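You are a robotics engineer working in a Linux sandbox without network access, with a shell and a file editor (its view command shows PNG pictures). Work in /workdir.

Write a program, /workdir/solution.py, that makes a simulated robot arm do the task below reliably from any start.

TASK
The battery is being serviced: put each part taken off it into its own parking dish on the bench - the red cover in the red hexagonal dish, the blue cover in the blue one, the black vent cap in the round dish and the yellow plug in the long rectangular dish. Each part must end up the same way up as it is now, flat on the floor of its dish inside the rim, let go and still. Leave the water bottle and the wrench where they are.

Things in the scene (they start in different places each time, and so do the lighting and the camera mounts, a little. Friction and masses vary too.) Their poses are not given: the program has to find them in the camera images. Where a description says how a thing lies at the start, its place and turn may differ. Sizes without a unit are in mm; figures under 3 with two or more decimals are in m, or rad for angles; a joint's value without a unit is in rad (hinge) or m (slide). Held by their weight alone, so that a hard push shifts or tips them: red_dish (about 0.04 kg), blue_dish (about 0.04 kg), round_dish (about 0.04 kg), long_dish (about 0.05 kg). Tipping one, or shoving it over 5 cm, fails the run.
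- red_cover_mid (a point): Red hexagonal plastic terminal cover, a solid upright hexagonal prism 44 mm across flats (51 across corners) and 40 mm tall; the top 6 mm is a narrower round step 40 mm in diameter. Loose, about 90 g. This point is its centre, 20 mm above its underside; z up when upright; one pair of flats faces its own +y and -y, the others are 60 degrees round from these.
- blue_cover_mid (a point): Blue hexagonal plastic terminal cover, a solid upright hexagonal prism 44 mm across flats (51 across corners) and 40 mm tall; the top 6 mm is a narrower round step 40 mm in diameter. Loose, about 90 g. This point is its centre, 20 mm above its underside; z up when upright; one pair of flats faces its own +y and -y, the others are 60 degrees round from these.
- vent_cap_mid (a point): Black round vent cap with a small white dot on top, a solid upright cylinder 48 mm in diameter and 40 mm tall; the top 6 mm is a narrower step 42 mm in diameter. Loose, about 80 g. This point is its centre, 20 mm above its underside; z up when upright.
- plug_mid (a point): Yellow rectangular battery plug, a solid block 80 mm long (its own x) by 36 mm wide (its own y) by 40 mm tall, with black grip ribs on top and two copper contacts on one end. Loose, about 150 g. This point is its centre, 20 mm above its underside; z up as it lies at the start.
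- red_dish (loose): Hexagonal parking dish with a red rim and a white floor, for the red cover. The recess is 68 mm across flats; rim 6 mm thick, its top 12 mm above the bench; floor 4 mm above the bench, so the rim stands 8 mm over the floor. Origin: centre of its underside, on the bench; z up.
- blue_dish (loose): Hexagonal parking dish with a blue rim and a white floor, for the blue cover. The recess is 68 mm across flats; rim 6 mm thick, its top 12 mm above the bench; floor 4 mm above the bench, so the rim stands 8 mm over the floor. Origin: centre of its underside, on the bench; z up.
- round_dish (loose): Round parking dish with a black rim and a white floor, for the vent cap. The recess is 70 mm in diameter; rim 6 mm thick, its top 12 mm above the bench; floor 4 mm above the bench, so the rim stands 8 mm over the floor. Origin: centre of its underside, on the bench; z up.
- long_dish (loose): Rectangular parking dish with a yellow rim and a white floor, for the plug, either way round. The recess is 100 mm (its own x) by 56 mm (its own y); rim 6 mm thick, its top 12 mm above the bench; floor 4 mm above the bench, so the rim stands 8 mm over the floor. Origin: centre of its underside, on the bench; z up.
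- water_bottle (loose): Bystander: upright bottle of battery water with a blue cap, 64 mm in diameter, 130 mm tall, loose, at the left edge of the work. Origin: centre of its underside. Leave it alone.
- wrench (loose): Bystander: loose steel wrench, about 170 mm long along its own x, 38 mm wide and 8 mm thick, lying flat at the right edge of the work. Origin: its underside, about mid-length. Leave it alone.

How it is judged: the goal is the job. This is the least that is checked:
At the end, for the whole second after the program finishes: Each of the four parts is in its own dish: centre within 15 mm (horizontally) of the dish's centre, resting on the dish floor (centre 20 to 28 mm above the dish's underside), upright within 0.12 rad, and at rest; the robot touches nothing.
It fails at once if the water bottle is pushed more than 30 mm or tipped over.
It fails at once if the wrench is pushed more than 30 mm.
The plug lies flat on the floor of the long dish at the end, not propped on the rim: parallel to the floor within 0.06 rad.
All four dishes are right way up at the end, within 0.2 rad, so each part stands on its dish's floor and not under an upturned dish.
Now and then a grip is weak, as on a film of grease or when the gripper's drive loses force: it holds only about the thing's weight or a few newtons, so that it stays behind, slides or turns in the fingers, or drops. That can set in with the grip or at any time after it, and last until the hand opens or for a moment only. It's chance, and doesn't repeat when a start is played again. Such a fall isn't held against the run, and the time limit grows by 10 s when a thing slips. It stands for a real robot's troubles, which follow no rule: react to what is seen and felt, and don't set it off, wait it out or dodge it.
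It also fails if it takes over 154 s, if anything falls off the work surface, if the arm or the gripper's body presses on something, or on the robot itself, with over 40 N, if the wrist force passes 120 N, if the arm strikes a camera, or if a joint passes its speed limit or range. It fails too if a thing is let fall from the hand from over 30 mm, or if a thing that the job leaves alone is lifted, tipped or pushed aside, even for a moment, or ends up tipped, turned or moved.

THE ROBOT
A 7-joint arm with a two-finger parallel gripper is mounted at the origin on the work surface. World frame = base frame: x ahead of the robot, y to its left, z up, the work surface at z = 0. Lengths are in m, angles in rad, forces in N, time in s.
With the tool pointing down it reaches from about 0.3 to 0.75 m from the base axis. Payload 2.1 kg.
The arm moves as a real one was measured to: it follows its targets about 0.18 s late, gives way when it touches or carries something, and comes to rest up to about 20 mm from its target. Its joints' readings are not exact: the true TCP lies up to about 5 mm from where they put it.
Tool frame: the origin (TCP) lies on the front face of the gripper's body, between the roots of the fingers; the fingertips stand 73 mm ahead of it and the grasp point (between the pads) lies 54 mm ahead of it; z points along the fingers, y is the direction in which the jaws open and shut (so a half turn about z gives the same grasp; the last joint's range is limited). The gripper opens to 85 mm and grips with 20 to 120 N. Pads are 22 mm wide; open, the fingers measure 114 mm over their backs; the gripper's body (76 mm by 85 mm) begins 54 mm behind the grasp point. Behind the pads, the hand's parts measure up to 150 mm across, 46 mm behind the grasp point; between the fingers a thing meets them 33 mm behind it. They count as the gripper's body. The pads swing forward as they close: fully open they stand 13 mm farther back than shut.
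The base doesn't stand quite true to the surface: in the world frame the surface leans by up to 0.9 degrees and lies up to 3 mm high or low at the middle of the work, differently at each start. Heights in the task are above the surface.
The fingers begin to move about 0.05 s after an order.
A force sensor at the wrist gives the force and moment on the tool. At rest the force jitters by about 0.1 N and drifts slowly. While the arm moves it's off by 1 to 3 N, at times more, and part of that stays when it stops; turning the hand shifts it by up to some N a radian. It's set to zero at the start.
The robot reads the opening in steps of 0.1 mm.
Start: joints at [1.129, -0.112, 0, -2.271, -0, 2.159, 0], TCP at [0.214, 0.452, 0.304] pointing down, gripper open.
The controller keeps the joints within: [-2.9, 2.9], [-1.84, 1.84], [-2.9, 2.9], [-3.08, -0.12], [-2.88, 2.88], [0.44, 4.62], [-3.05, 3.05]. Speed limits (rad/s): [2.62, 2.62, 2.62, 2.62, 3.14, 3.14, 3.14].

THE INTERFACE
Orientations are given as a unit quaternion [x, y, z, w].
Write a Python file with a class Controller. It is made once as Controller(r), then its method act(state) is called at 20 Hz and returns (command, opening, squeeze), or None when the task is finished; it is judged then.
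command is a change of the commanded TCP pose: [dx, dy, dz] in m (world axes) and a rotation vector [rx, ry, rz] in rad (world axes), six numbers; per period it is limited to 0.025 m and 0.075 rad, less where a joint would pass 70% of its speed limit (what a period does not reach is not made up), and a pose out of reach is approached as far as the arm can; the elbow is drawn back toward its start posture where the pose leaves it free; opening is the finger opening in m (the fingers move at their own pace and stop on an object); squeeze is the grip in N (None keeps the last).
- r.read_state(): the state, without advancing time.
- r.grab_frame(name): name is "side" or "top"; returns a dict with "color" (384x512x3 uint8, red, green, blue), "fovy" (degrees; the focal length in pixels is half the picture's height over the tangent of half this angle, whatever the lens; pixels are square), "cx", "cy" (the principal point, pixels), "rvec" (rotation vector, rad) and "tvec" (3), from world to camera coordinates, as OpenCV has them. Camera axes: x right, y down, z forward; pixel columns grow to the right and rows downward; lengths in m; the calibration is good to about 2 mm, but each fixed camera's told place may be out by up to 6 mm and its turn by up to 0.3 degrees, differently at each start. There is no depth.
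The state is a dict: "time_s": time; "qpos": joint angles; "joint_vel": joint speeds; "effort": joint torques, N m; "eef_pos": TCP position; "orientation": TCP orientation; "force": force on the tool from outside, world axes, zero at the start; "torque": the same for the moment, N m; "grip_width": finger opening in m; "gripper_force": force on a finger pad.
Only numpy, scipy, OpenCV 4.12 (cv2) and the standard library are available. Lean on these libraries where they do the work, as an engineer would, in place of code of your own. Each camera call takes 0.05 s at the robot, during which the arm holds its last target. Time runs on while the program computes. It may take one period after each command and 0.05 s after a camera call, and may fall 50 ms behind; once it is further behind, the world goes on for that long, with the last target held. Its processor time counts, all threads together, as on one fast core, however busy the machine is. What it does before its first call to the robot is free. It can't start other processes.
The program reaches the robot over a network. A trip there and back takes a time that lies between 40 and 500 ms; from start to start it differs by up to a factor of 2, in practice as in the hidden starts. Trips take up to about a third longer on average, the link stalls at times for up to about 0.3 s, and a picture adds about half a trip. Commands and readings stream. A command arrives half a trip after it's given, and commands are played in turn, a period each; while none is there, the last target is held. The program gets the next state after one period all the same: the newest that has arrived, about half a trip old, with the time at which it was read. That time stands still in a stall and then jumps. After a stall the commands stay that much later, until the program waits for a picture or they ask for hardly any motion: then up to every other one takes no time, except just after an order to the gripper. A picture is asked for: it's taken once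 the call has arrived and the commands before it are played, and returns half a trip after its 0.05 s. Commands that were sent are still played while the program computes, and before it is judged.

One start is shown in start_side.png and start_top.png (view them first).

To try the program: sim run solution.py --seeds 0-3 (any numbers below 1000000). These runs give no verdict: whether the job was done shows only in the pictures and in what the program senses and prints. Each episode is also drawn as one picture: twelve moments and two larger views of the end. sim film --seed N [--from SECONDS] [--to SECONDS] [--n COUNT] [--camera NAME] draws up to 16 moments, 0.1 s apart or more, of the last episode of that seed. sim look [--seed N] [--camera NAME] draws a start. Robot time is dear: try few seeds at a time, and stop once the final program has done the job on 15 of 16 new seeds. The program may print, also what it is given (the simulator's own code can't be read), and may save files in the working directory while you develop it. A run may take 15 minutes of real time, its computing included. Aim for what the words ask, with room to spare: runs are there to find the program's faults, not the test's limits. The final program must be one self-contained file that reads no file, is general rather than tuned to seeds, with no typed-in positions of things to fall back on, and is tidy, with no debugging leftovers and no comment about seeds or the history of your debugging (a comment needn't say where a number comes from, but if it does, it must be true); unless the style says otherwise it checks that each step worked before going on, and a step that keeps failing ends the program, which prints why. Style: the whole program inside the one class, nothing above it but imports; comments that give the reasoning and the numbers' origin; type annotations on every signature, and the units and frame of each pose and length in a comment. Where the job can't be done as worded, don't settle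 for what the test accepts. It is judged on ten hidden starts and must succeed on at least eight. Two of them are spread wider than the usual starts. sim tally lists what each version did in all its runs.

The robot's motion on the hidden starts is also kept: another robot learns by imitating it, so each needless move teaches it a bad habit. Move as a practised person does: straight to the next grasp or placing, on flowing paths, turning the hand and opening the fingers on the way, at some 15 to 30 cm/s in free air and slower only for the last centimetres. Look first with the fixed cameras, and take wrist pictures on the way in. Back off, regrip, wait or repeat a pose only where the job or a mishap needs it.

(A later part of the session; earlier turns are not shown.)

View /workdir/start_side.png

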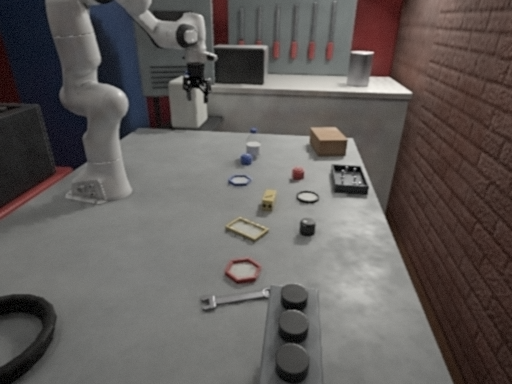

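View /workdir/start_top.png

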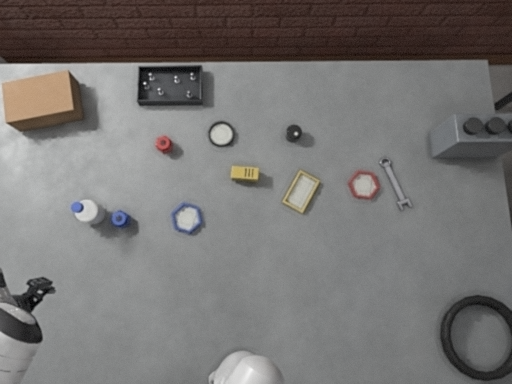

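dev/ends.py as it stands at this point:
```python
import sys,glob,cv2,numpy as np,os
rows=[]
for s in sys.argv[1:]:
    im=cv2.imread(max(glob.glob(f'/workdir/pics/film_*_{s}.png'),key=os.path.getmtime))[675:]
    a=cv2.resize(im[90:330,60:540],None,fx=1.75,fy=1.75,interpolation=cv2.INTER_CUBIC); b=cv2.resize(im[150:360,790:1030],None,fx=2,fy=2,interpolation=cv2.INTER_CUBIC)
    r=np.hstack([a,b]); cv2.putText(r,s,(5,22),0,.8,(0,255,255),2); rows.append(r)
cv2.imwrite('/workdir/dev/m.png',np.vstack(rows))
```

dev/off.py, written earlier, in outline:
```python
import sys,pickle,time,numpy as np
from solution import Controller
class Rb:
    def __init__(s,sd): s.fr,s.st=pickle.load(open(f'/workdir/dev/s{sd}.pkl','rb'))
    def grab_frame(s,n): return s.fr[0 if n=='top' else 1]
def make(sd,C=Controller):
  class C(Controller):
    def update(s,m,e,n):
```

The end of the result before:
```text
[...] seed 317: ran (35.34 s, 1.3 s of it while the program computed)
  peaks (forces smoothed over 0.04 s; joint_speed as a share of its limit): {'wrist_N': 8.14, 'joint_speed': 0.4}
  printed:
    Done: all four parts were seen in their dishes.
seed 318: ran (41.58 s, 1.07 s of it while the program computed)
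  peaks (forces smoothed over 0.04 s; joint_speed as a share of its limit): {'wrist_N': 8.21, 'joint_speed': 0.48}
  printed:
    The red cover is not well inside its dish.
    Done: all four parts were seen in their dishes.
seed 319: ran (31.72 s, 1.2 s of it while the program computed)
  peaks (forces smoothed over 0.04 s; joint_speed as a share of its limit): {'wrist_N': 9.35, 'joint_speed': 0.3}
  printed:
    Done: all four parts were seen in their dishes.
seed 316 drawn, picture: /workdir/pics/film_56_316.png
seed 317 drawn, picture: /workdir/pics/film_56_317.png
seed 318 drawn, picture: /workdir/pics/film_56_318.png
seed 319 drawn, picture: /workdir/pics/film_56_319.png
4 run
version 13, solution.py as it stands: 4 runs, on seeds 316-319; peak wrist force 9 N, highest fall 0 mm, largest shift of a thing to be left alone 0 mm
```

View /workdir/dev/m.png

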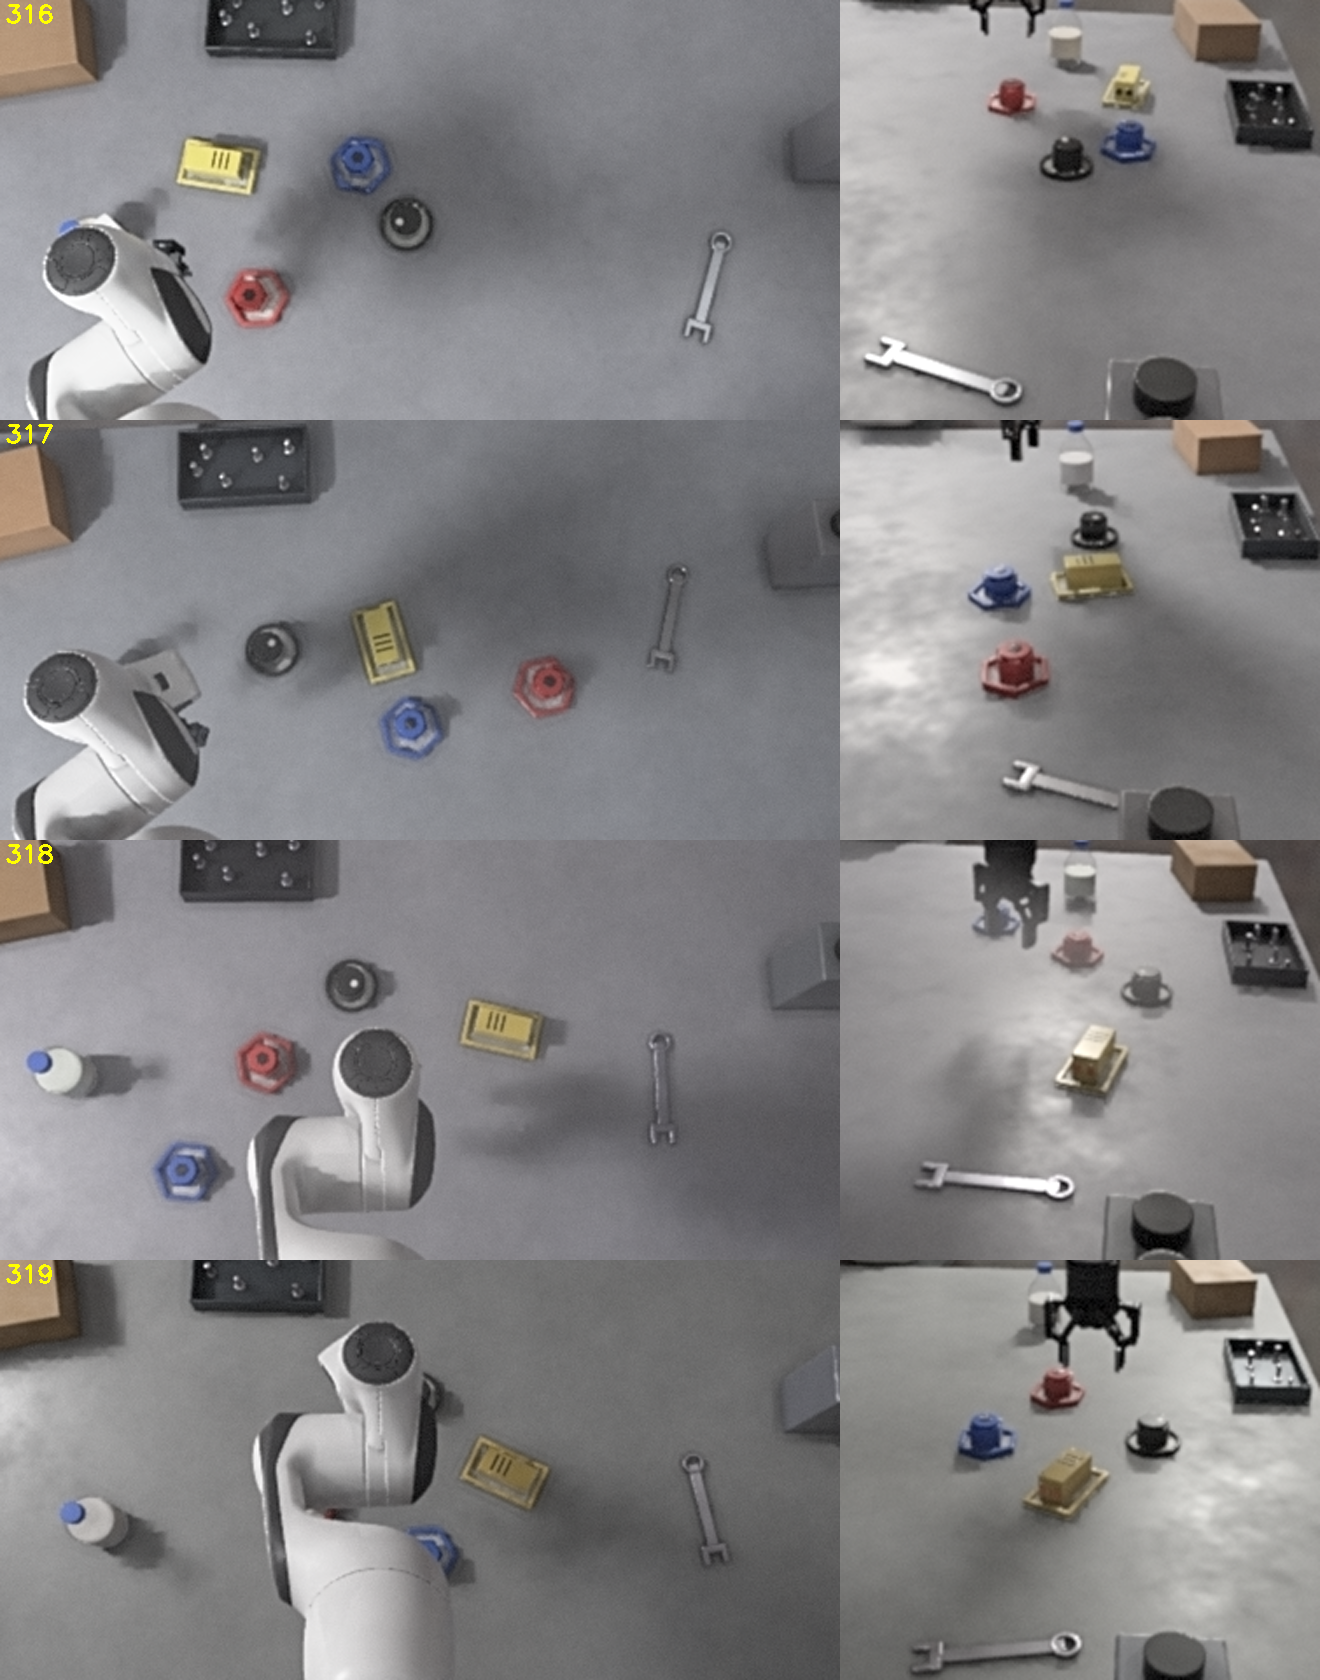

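```bash
cd /workdir; sim film --seed 318 --n 16 --camera top; sim run solution.py --seeds 320-323; sim tally | tail -1; python3 dev/ends.py 320 321 322 323
```

View /workdir/pics/part_24_318.png

View /workdir/dev/m.png

```text
picture: /workdir/pics/part_24_318.png
seed 320: ran (35.93 s, 1.06 s of it while the program computed)
  peaks (forces smoothed over 0.04 s; joint_speed as a share of its limit): {'wrist_N': 8.14, 'joint_speed': 0.33}
  printed:
    Done: all four parts were seen in their dishes.
seed 321: ran (33.64 s, 1.09 s of it while the program computed)
  peaks (forces smoothed over 0.04 s; joint_speed as a share of its limit): {'wrist_N': 7.93, 'joint_speed': 0.46}
  printed:
    Done: all four parts were seen in their dishes.
seed 322: ran (31.86 s, 1.1 s of it while the program computed)
  peaks (forces smoothed over 0.04 s; joint_speed as a share of its limit): {'wrist_N': 10.09, 'joint_speed': 0.35}
  printed:
    Done: all four parts were seen in their dishes.
seed 323: ran (35.93 s, 1.38 s of it while the program computed)
  peaks (forces smoothed over 0.04 s; joint_speed as a share of its limit): {'wrist_N': 8.6, 'joint_speed': 0.35}
  printed:
    Done: all four parts were seen in their dishes.
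seed 320 drawn, picture: /workdir/pics/film_60_320.png
seed 321 drawn, picture: /workdir/pics/film_60_321.png
seed 322 drawn, picture: /workdir/pics/film_60_322.png
seed 323 drawn, picture: /workdir/pics/film_60_323.png
4 run
version 13, solution.py as it stands: 8 runs, on seeds 316-323; peak wrist force 10 N, highest fall 0 mm, largest shift of a thing to be left alone 0 mm
```

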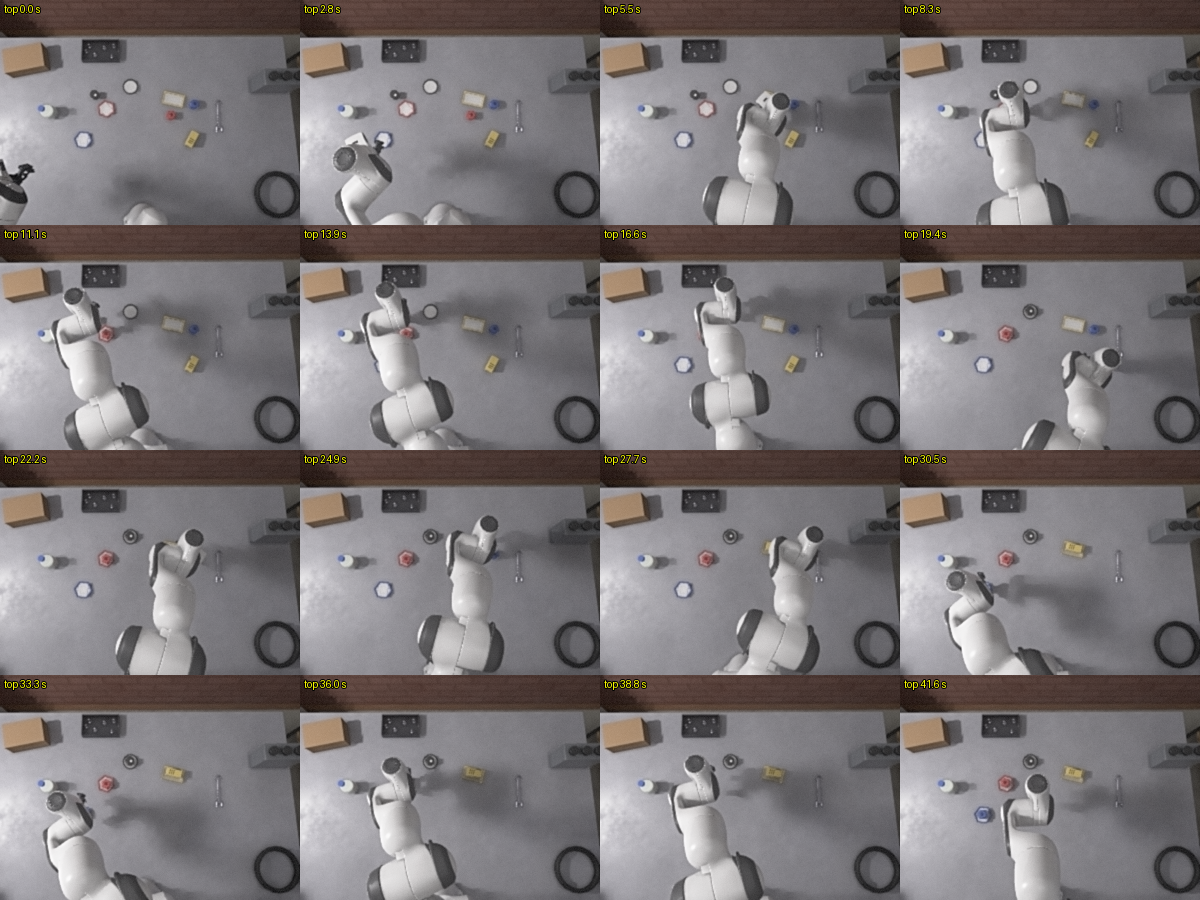

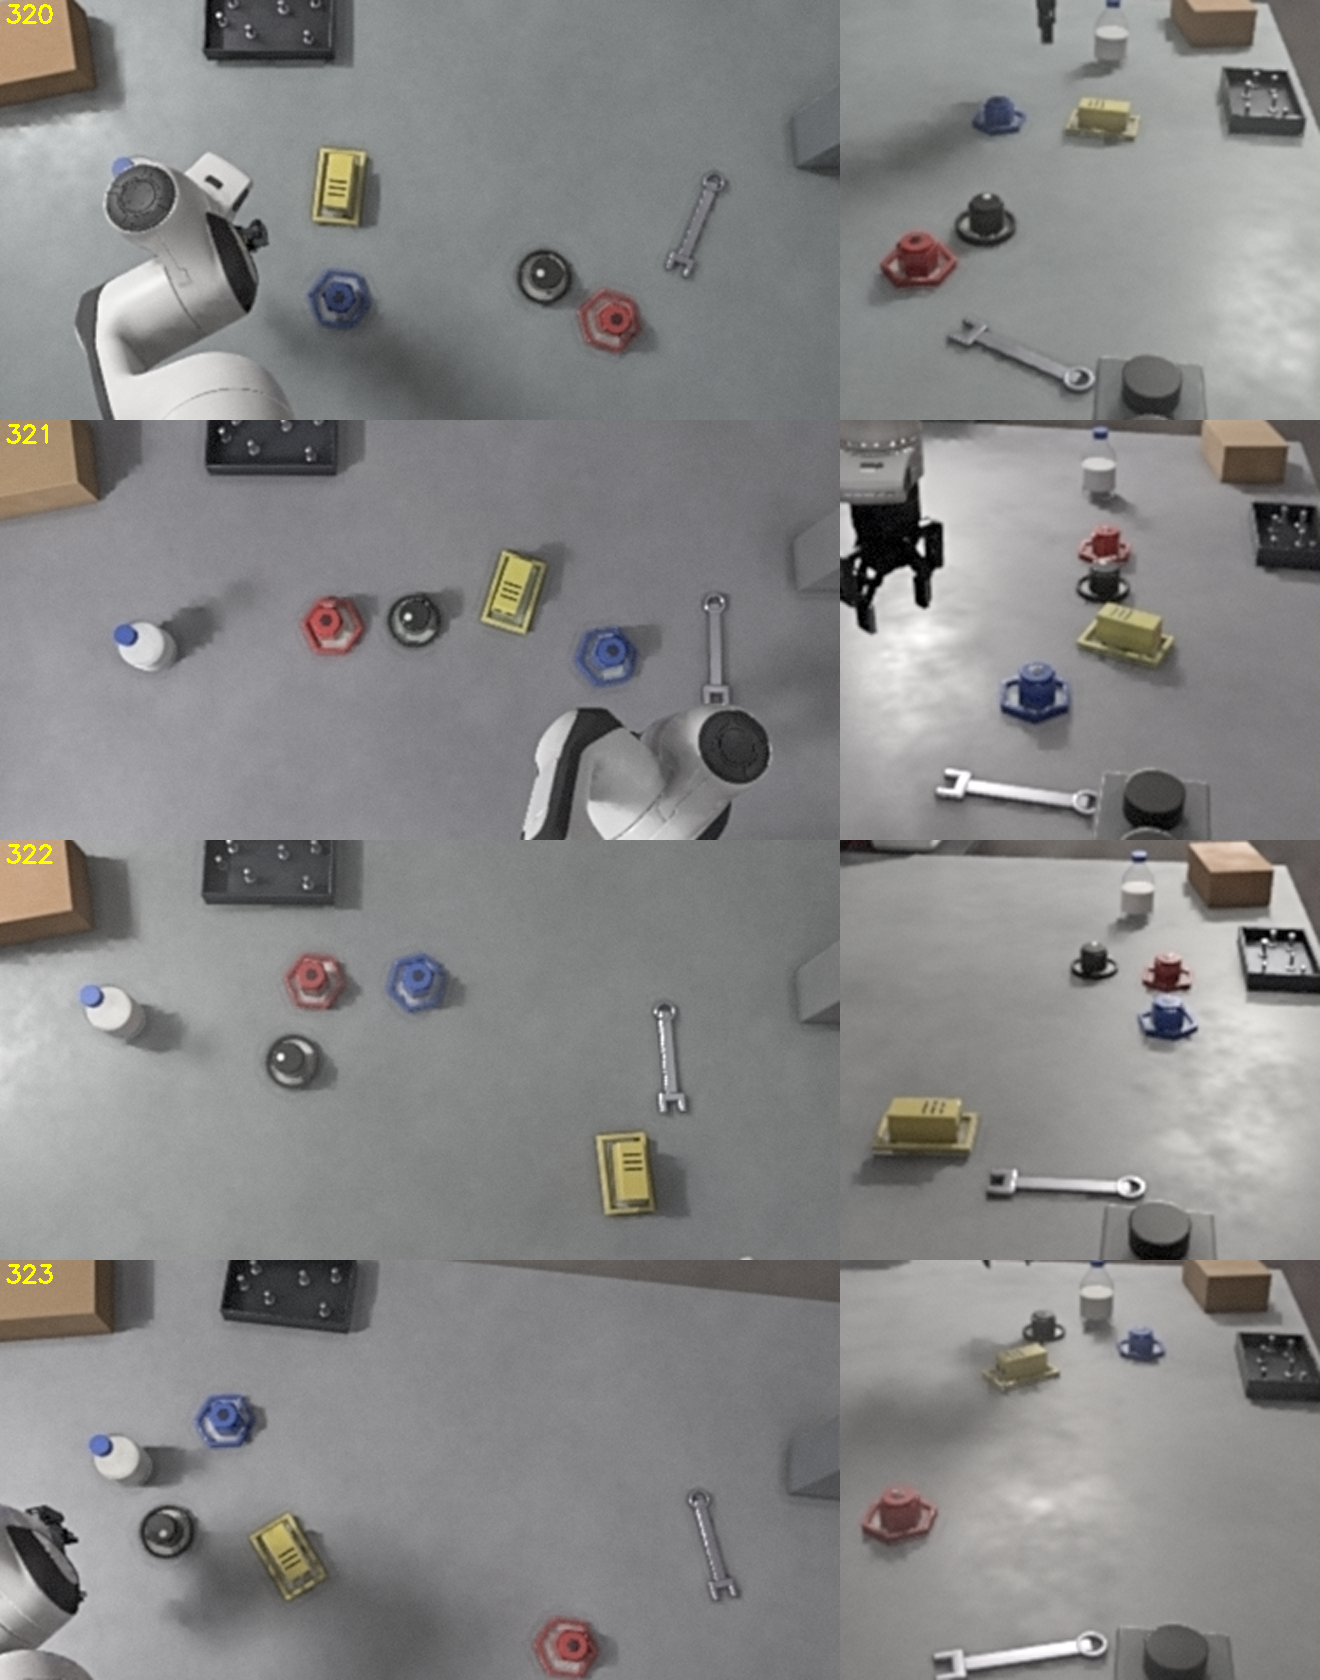

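```bash
cd /workdir; sim run solution.py --seeds 324-327; sim tally | tail -1; python3 dev/ends.py 324 325 326 327
```

View /workdir/dev/m.png

```text
seed 324: ran (33.75 s, 1.26 s of it while the program computed)
  peaks (forces smoothed over 0.04 s; joint_speed as a share of its limit): {'wrist_N': 8.66, 'joint_speed': 0.46}
  printed:
    Done: all four parts were seen in their dishes.
seed 325: ran (34.01 s, 1.3 s of it while the program computed)
  peaks (forces smoothed over 0.04 s; joint_speed as a share of its limit): {'wrist_N': 7.74, 'joint_speed': 0.43}
  printed:
    Done: all four parts were seen in their dishes.
seed 326: ran (34.41 s, 0.94 s of it while the program computed)
  peaks (forces smoothed over 0.04 s; joint_speed as a share of its limit): {'wrist_N': 10.31, 'joint_speed': 0.46}
  printed:
    Done: all four parts were seen in their dishes.
seed 327: ran (34.01 s, 1.08 s of it while the program computed)
  peaks (forces smoothed over 0.04 s; joint_speed as a share of its limit): {'wrist_N': 10.95, 'joint_speed': 0.33}
  printed:
    Done: all four parts were seen in their dishes.
seed 324 drawn, picture: /workdir/pics/film_64_324.png
seed 325 drawn, picture: /workdir/pics/film_64_325.png
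seed 326 drawn, picture: /workdir/pics/film_64_326.png
seed 327 drawn, picture: /workdir/pics/film_64_327.png
4 run
version 13, solution.py as it stands: 12 runs, on seeds 316-327; peak wrist force 11 N, highest fall 0 mm, largest shift of a thing to be left alone 0 mm
```

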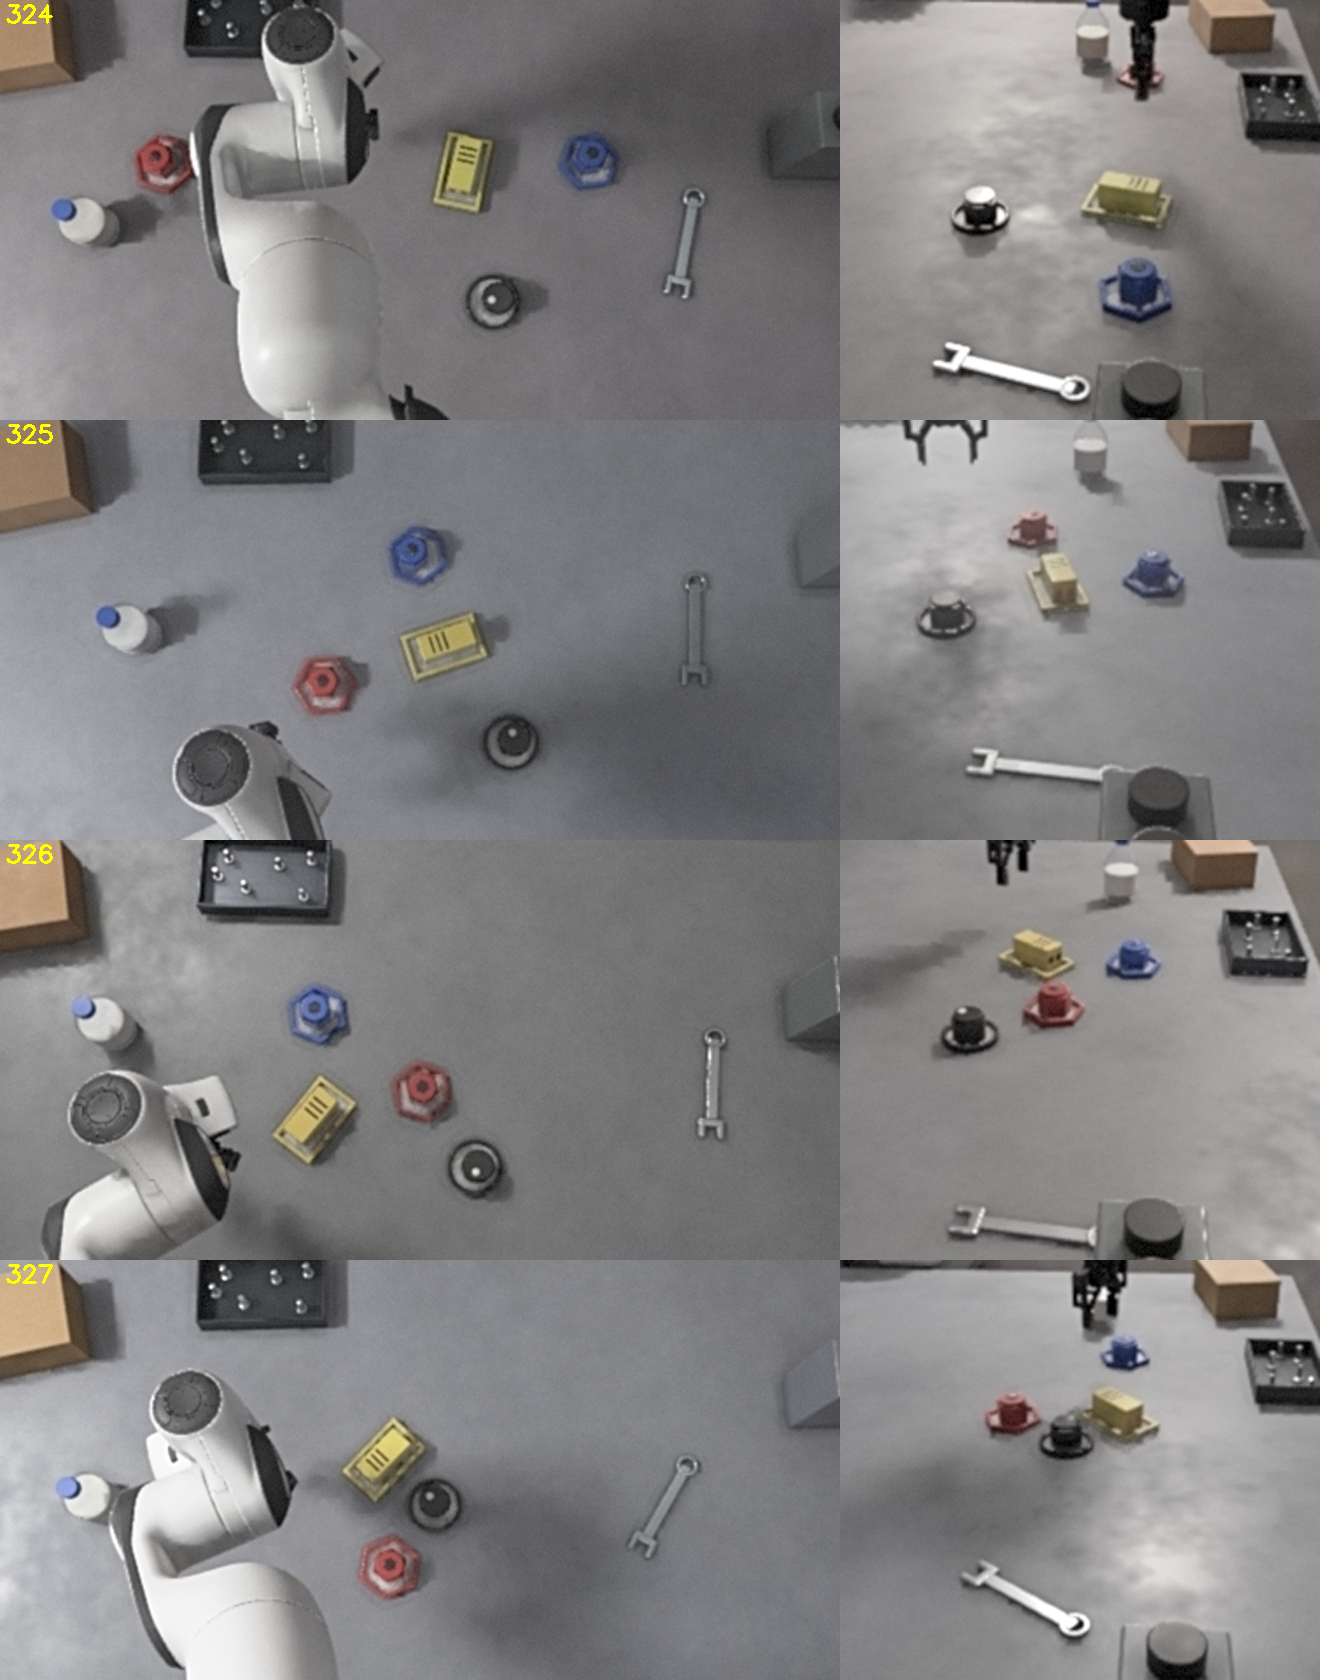

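```bash
cd /workdir; sim run solution.py --seeds 328-331; sim tally | tail -1; python3 dev/ends.py 328 329 330 331; cmp solution.py dev/final2.py && echo unchanged; python3 - <<'E'
import ast,re
s=open('solution.py').read(); t=ast.parse(s)
for n in ast.walk(t):
    if isinstance(n,ast.FunctionDef):
        if n.returns is None or any(a.annotation is None and a.arg!='self' for a in n.args.args): print('unannotated',n.name)
        if len(re.findall(r'\b'+n.name+r'\b',s))<2: print('unused',n.name)
print(len(s.splitlines()),max(map(len,s.splitlines())), re.findall(r'(?i)seed|debug|open\(|pointing_down|hand_pose',s))
E
```

View /workdir/dev/m.png

```text
seed 328: ran (32.13 s, 1.09 s of it while the program computed)
  peaks (forces smoothed over 0.04 s; joint_speed as a share of its limit): {'wrist_N': 9.48, 'joint_speed': 0.29}
  printed:
    Done: all four parts were seen in their dishes.
seed 329: ran (35.37 s, 0.91 s of it while the program computed)
  peaks (forces smoothed over 0.04 s; joint_speed as a share of its limit): {'wrist_N': 8.55, 'joint_speed': 0.34}
  printed:
    Done: all four parts were seen in their dishes.
seed 330: ran (36.14 s, 1.06 s of it while the program computed)
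  peaks (forces smoothed over 0.04 s; joint_speed as a share of its limit): {'wrist_N': 8.77, 'joint_speed': 0.35}
  printed:
    Done: all four parts were seen in their dishes.
seed 331: ran (37.16 s, 0.97 s of it while the program computed)
  peaks (forces smoothed over 0.04 s; joint_speed as a share of its limit): {'wrist_N': 9.26, 'joint_speed': 0.38}
  printed:
    Done: all four parts were seen in their dishes.
seed 328 drawn, picture: /workdir/pics/film_68_328.png
seed 329 drawn, picture: /workdir/pics/film_68_329.png
seed 330 drawn, picture: /workdir/pics/film_68_330.png
seed 331 drawn, picture: /workdir/pics/film_68_331.png
4 run
version 13, solution.py as it stands: 16 runs, on seeds 316-331; peak wrist force 11 N, highest fall 0 mm, largest shift of a thing to be left alone 0 mm
unchanged
unused __init__
unused act
1204 108 []
```

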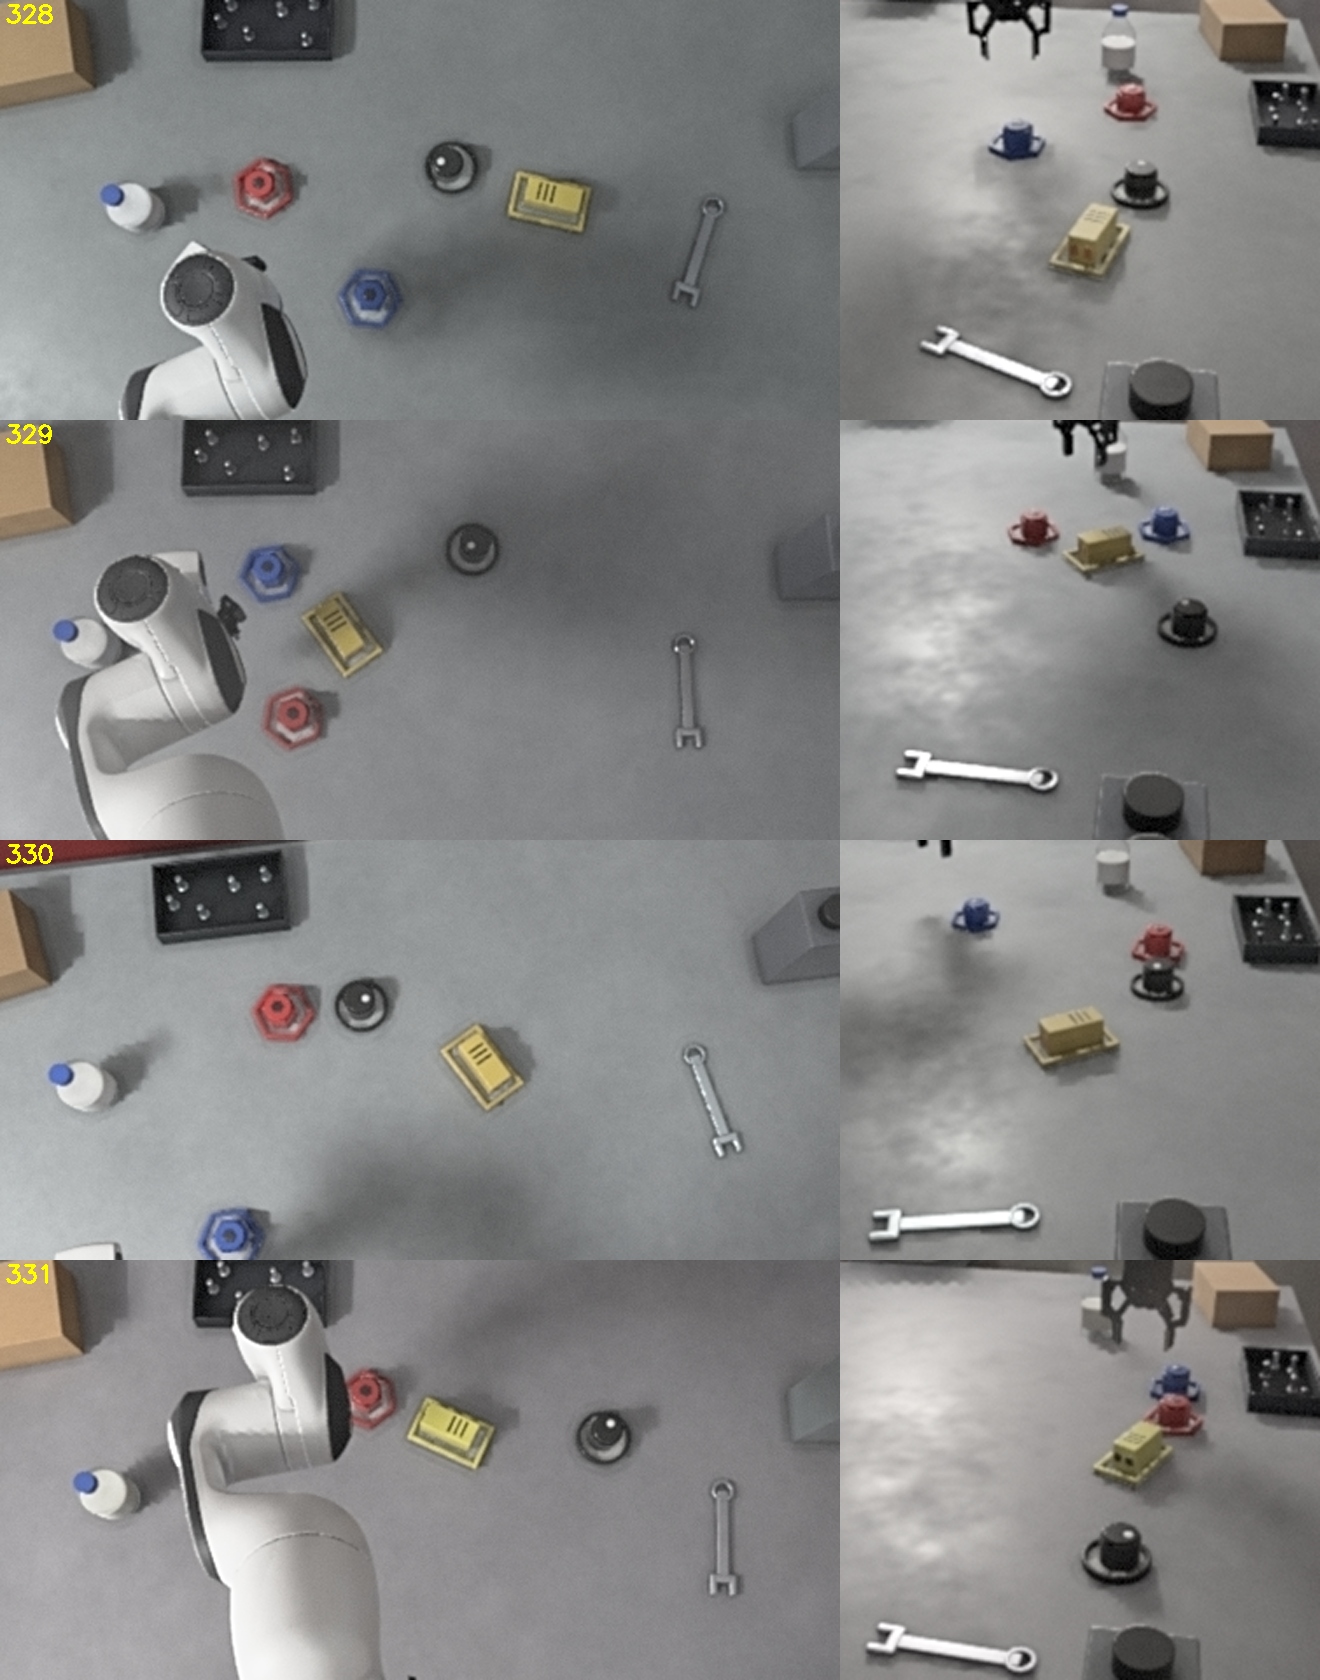

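```bash
cd /workdir/dev; python3 - <<'E'
from off import *
np.set_printoptions(precision=3)
c=make(3); c.trail.append(c.ref+[.005,0,0,.01,0]); c.ref=c.trail[-1]; c.todo.discard(1); b=c.pose(1)
for g in (c.halt(),):
    for _ in g: assert np.isfinite(c.track()).all()
n=0
for _ in c.find_again(1): assert np.isfinite(c.track()).all(); n+=1
print(n,c.ref,c.todo,(c.pose(1)-b)[:3])
E
```

```text
57 [ 0.387 -0.001  0.169  0.064  0.   ] {0, 1, 2, 3} [ 0. -0. -0.]
```

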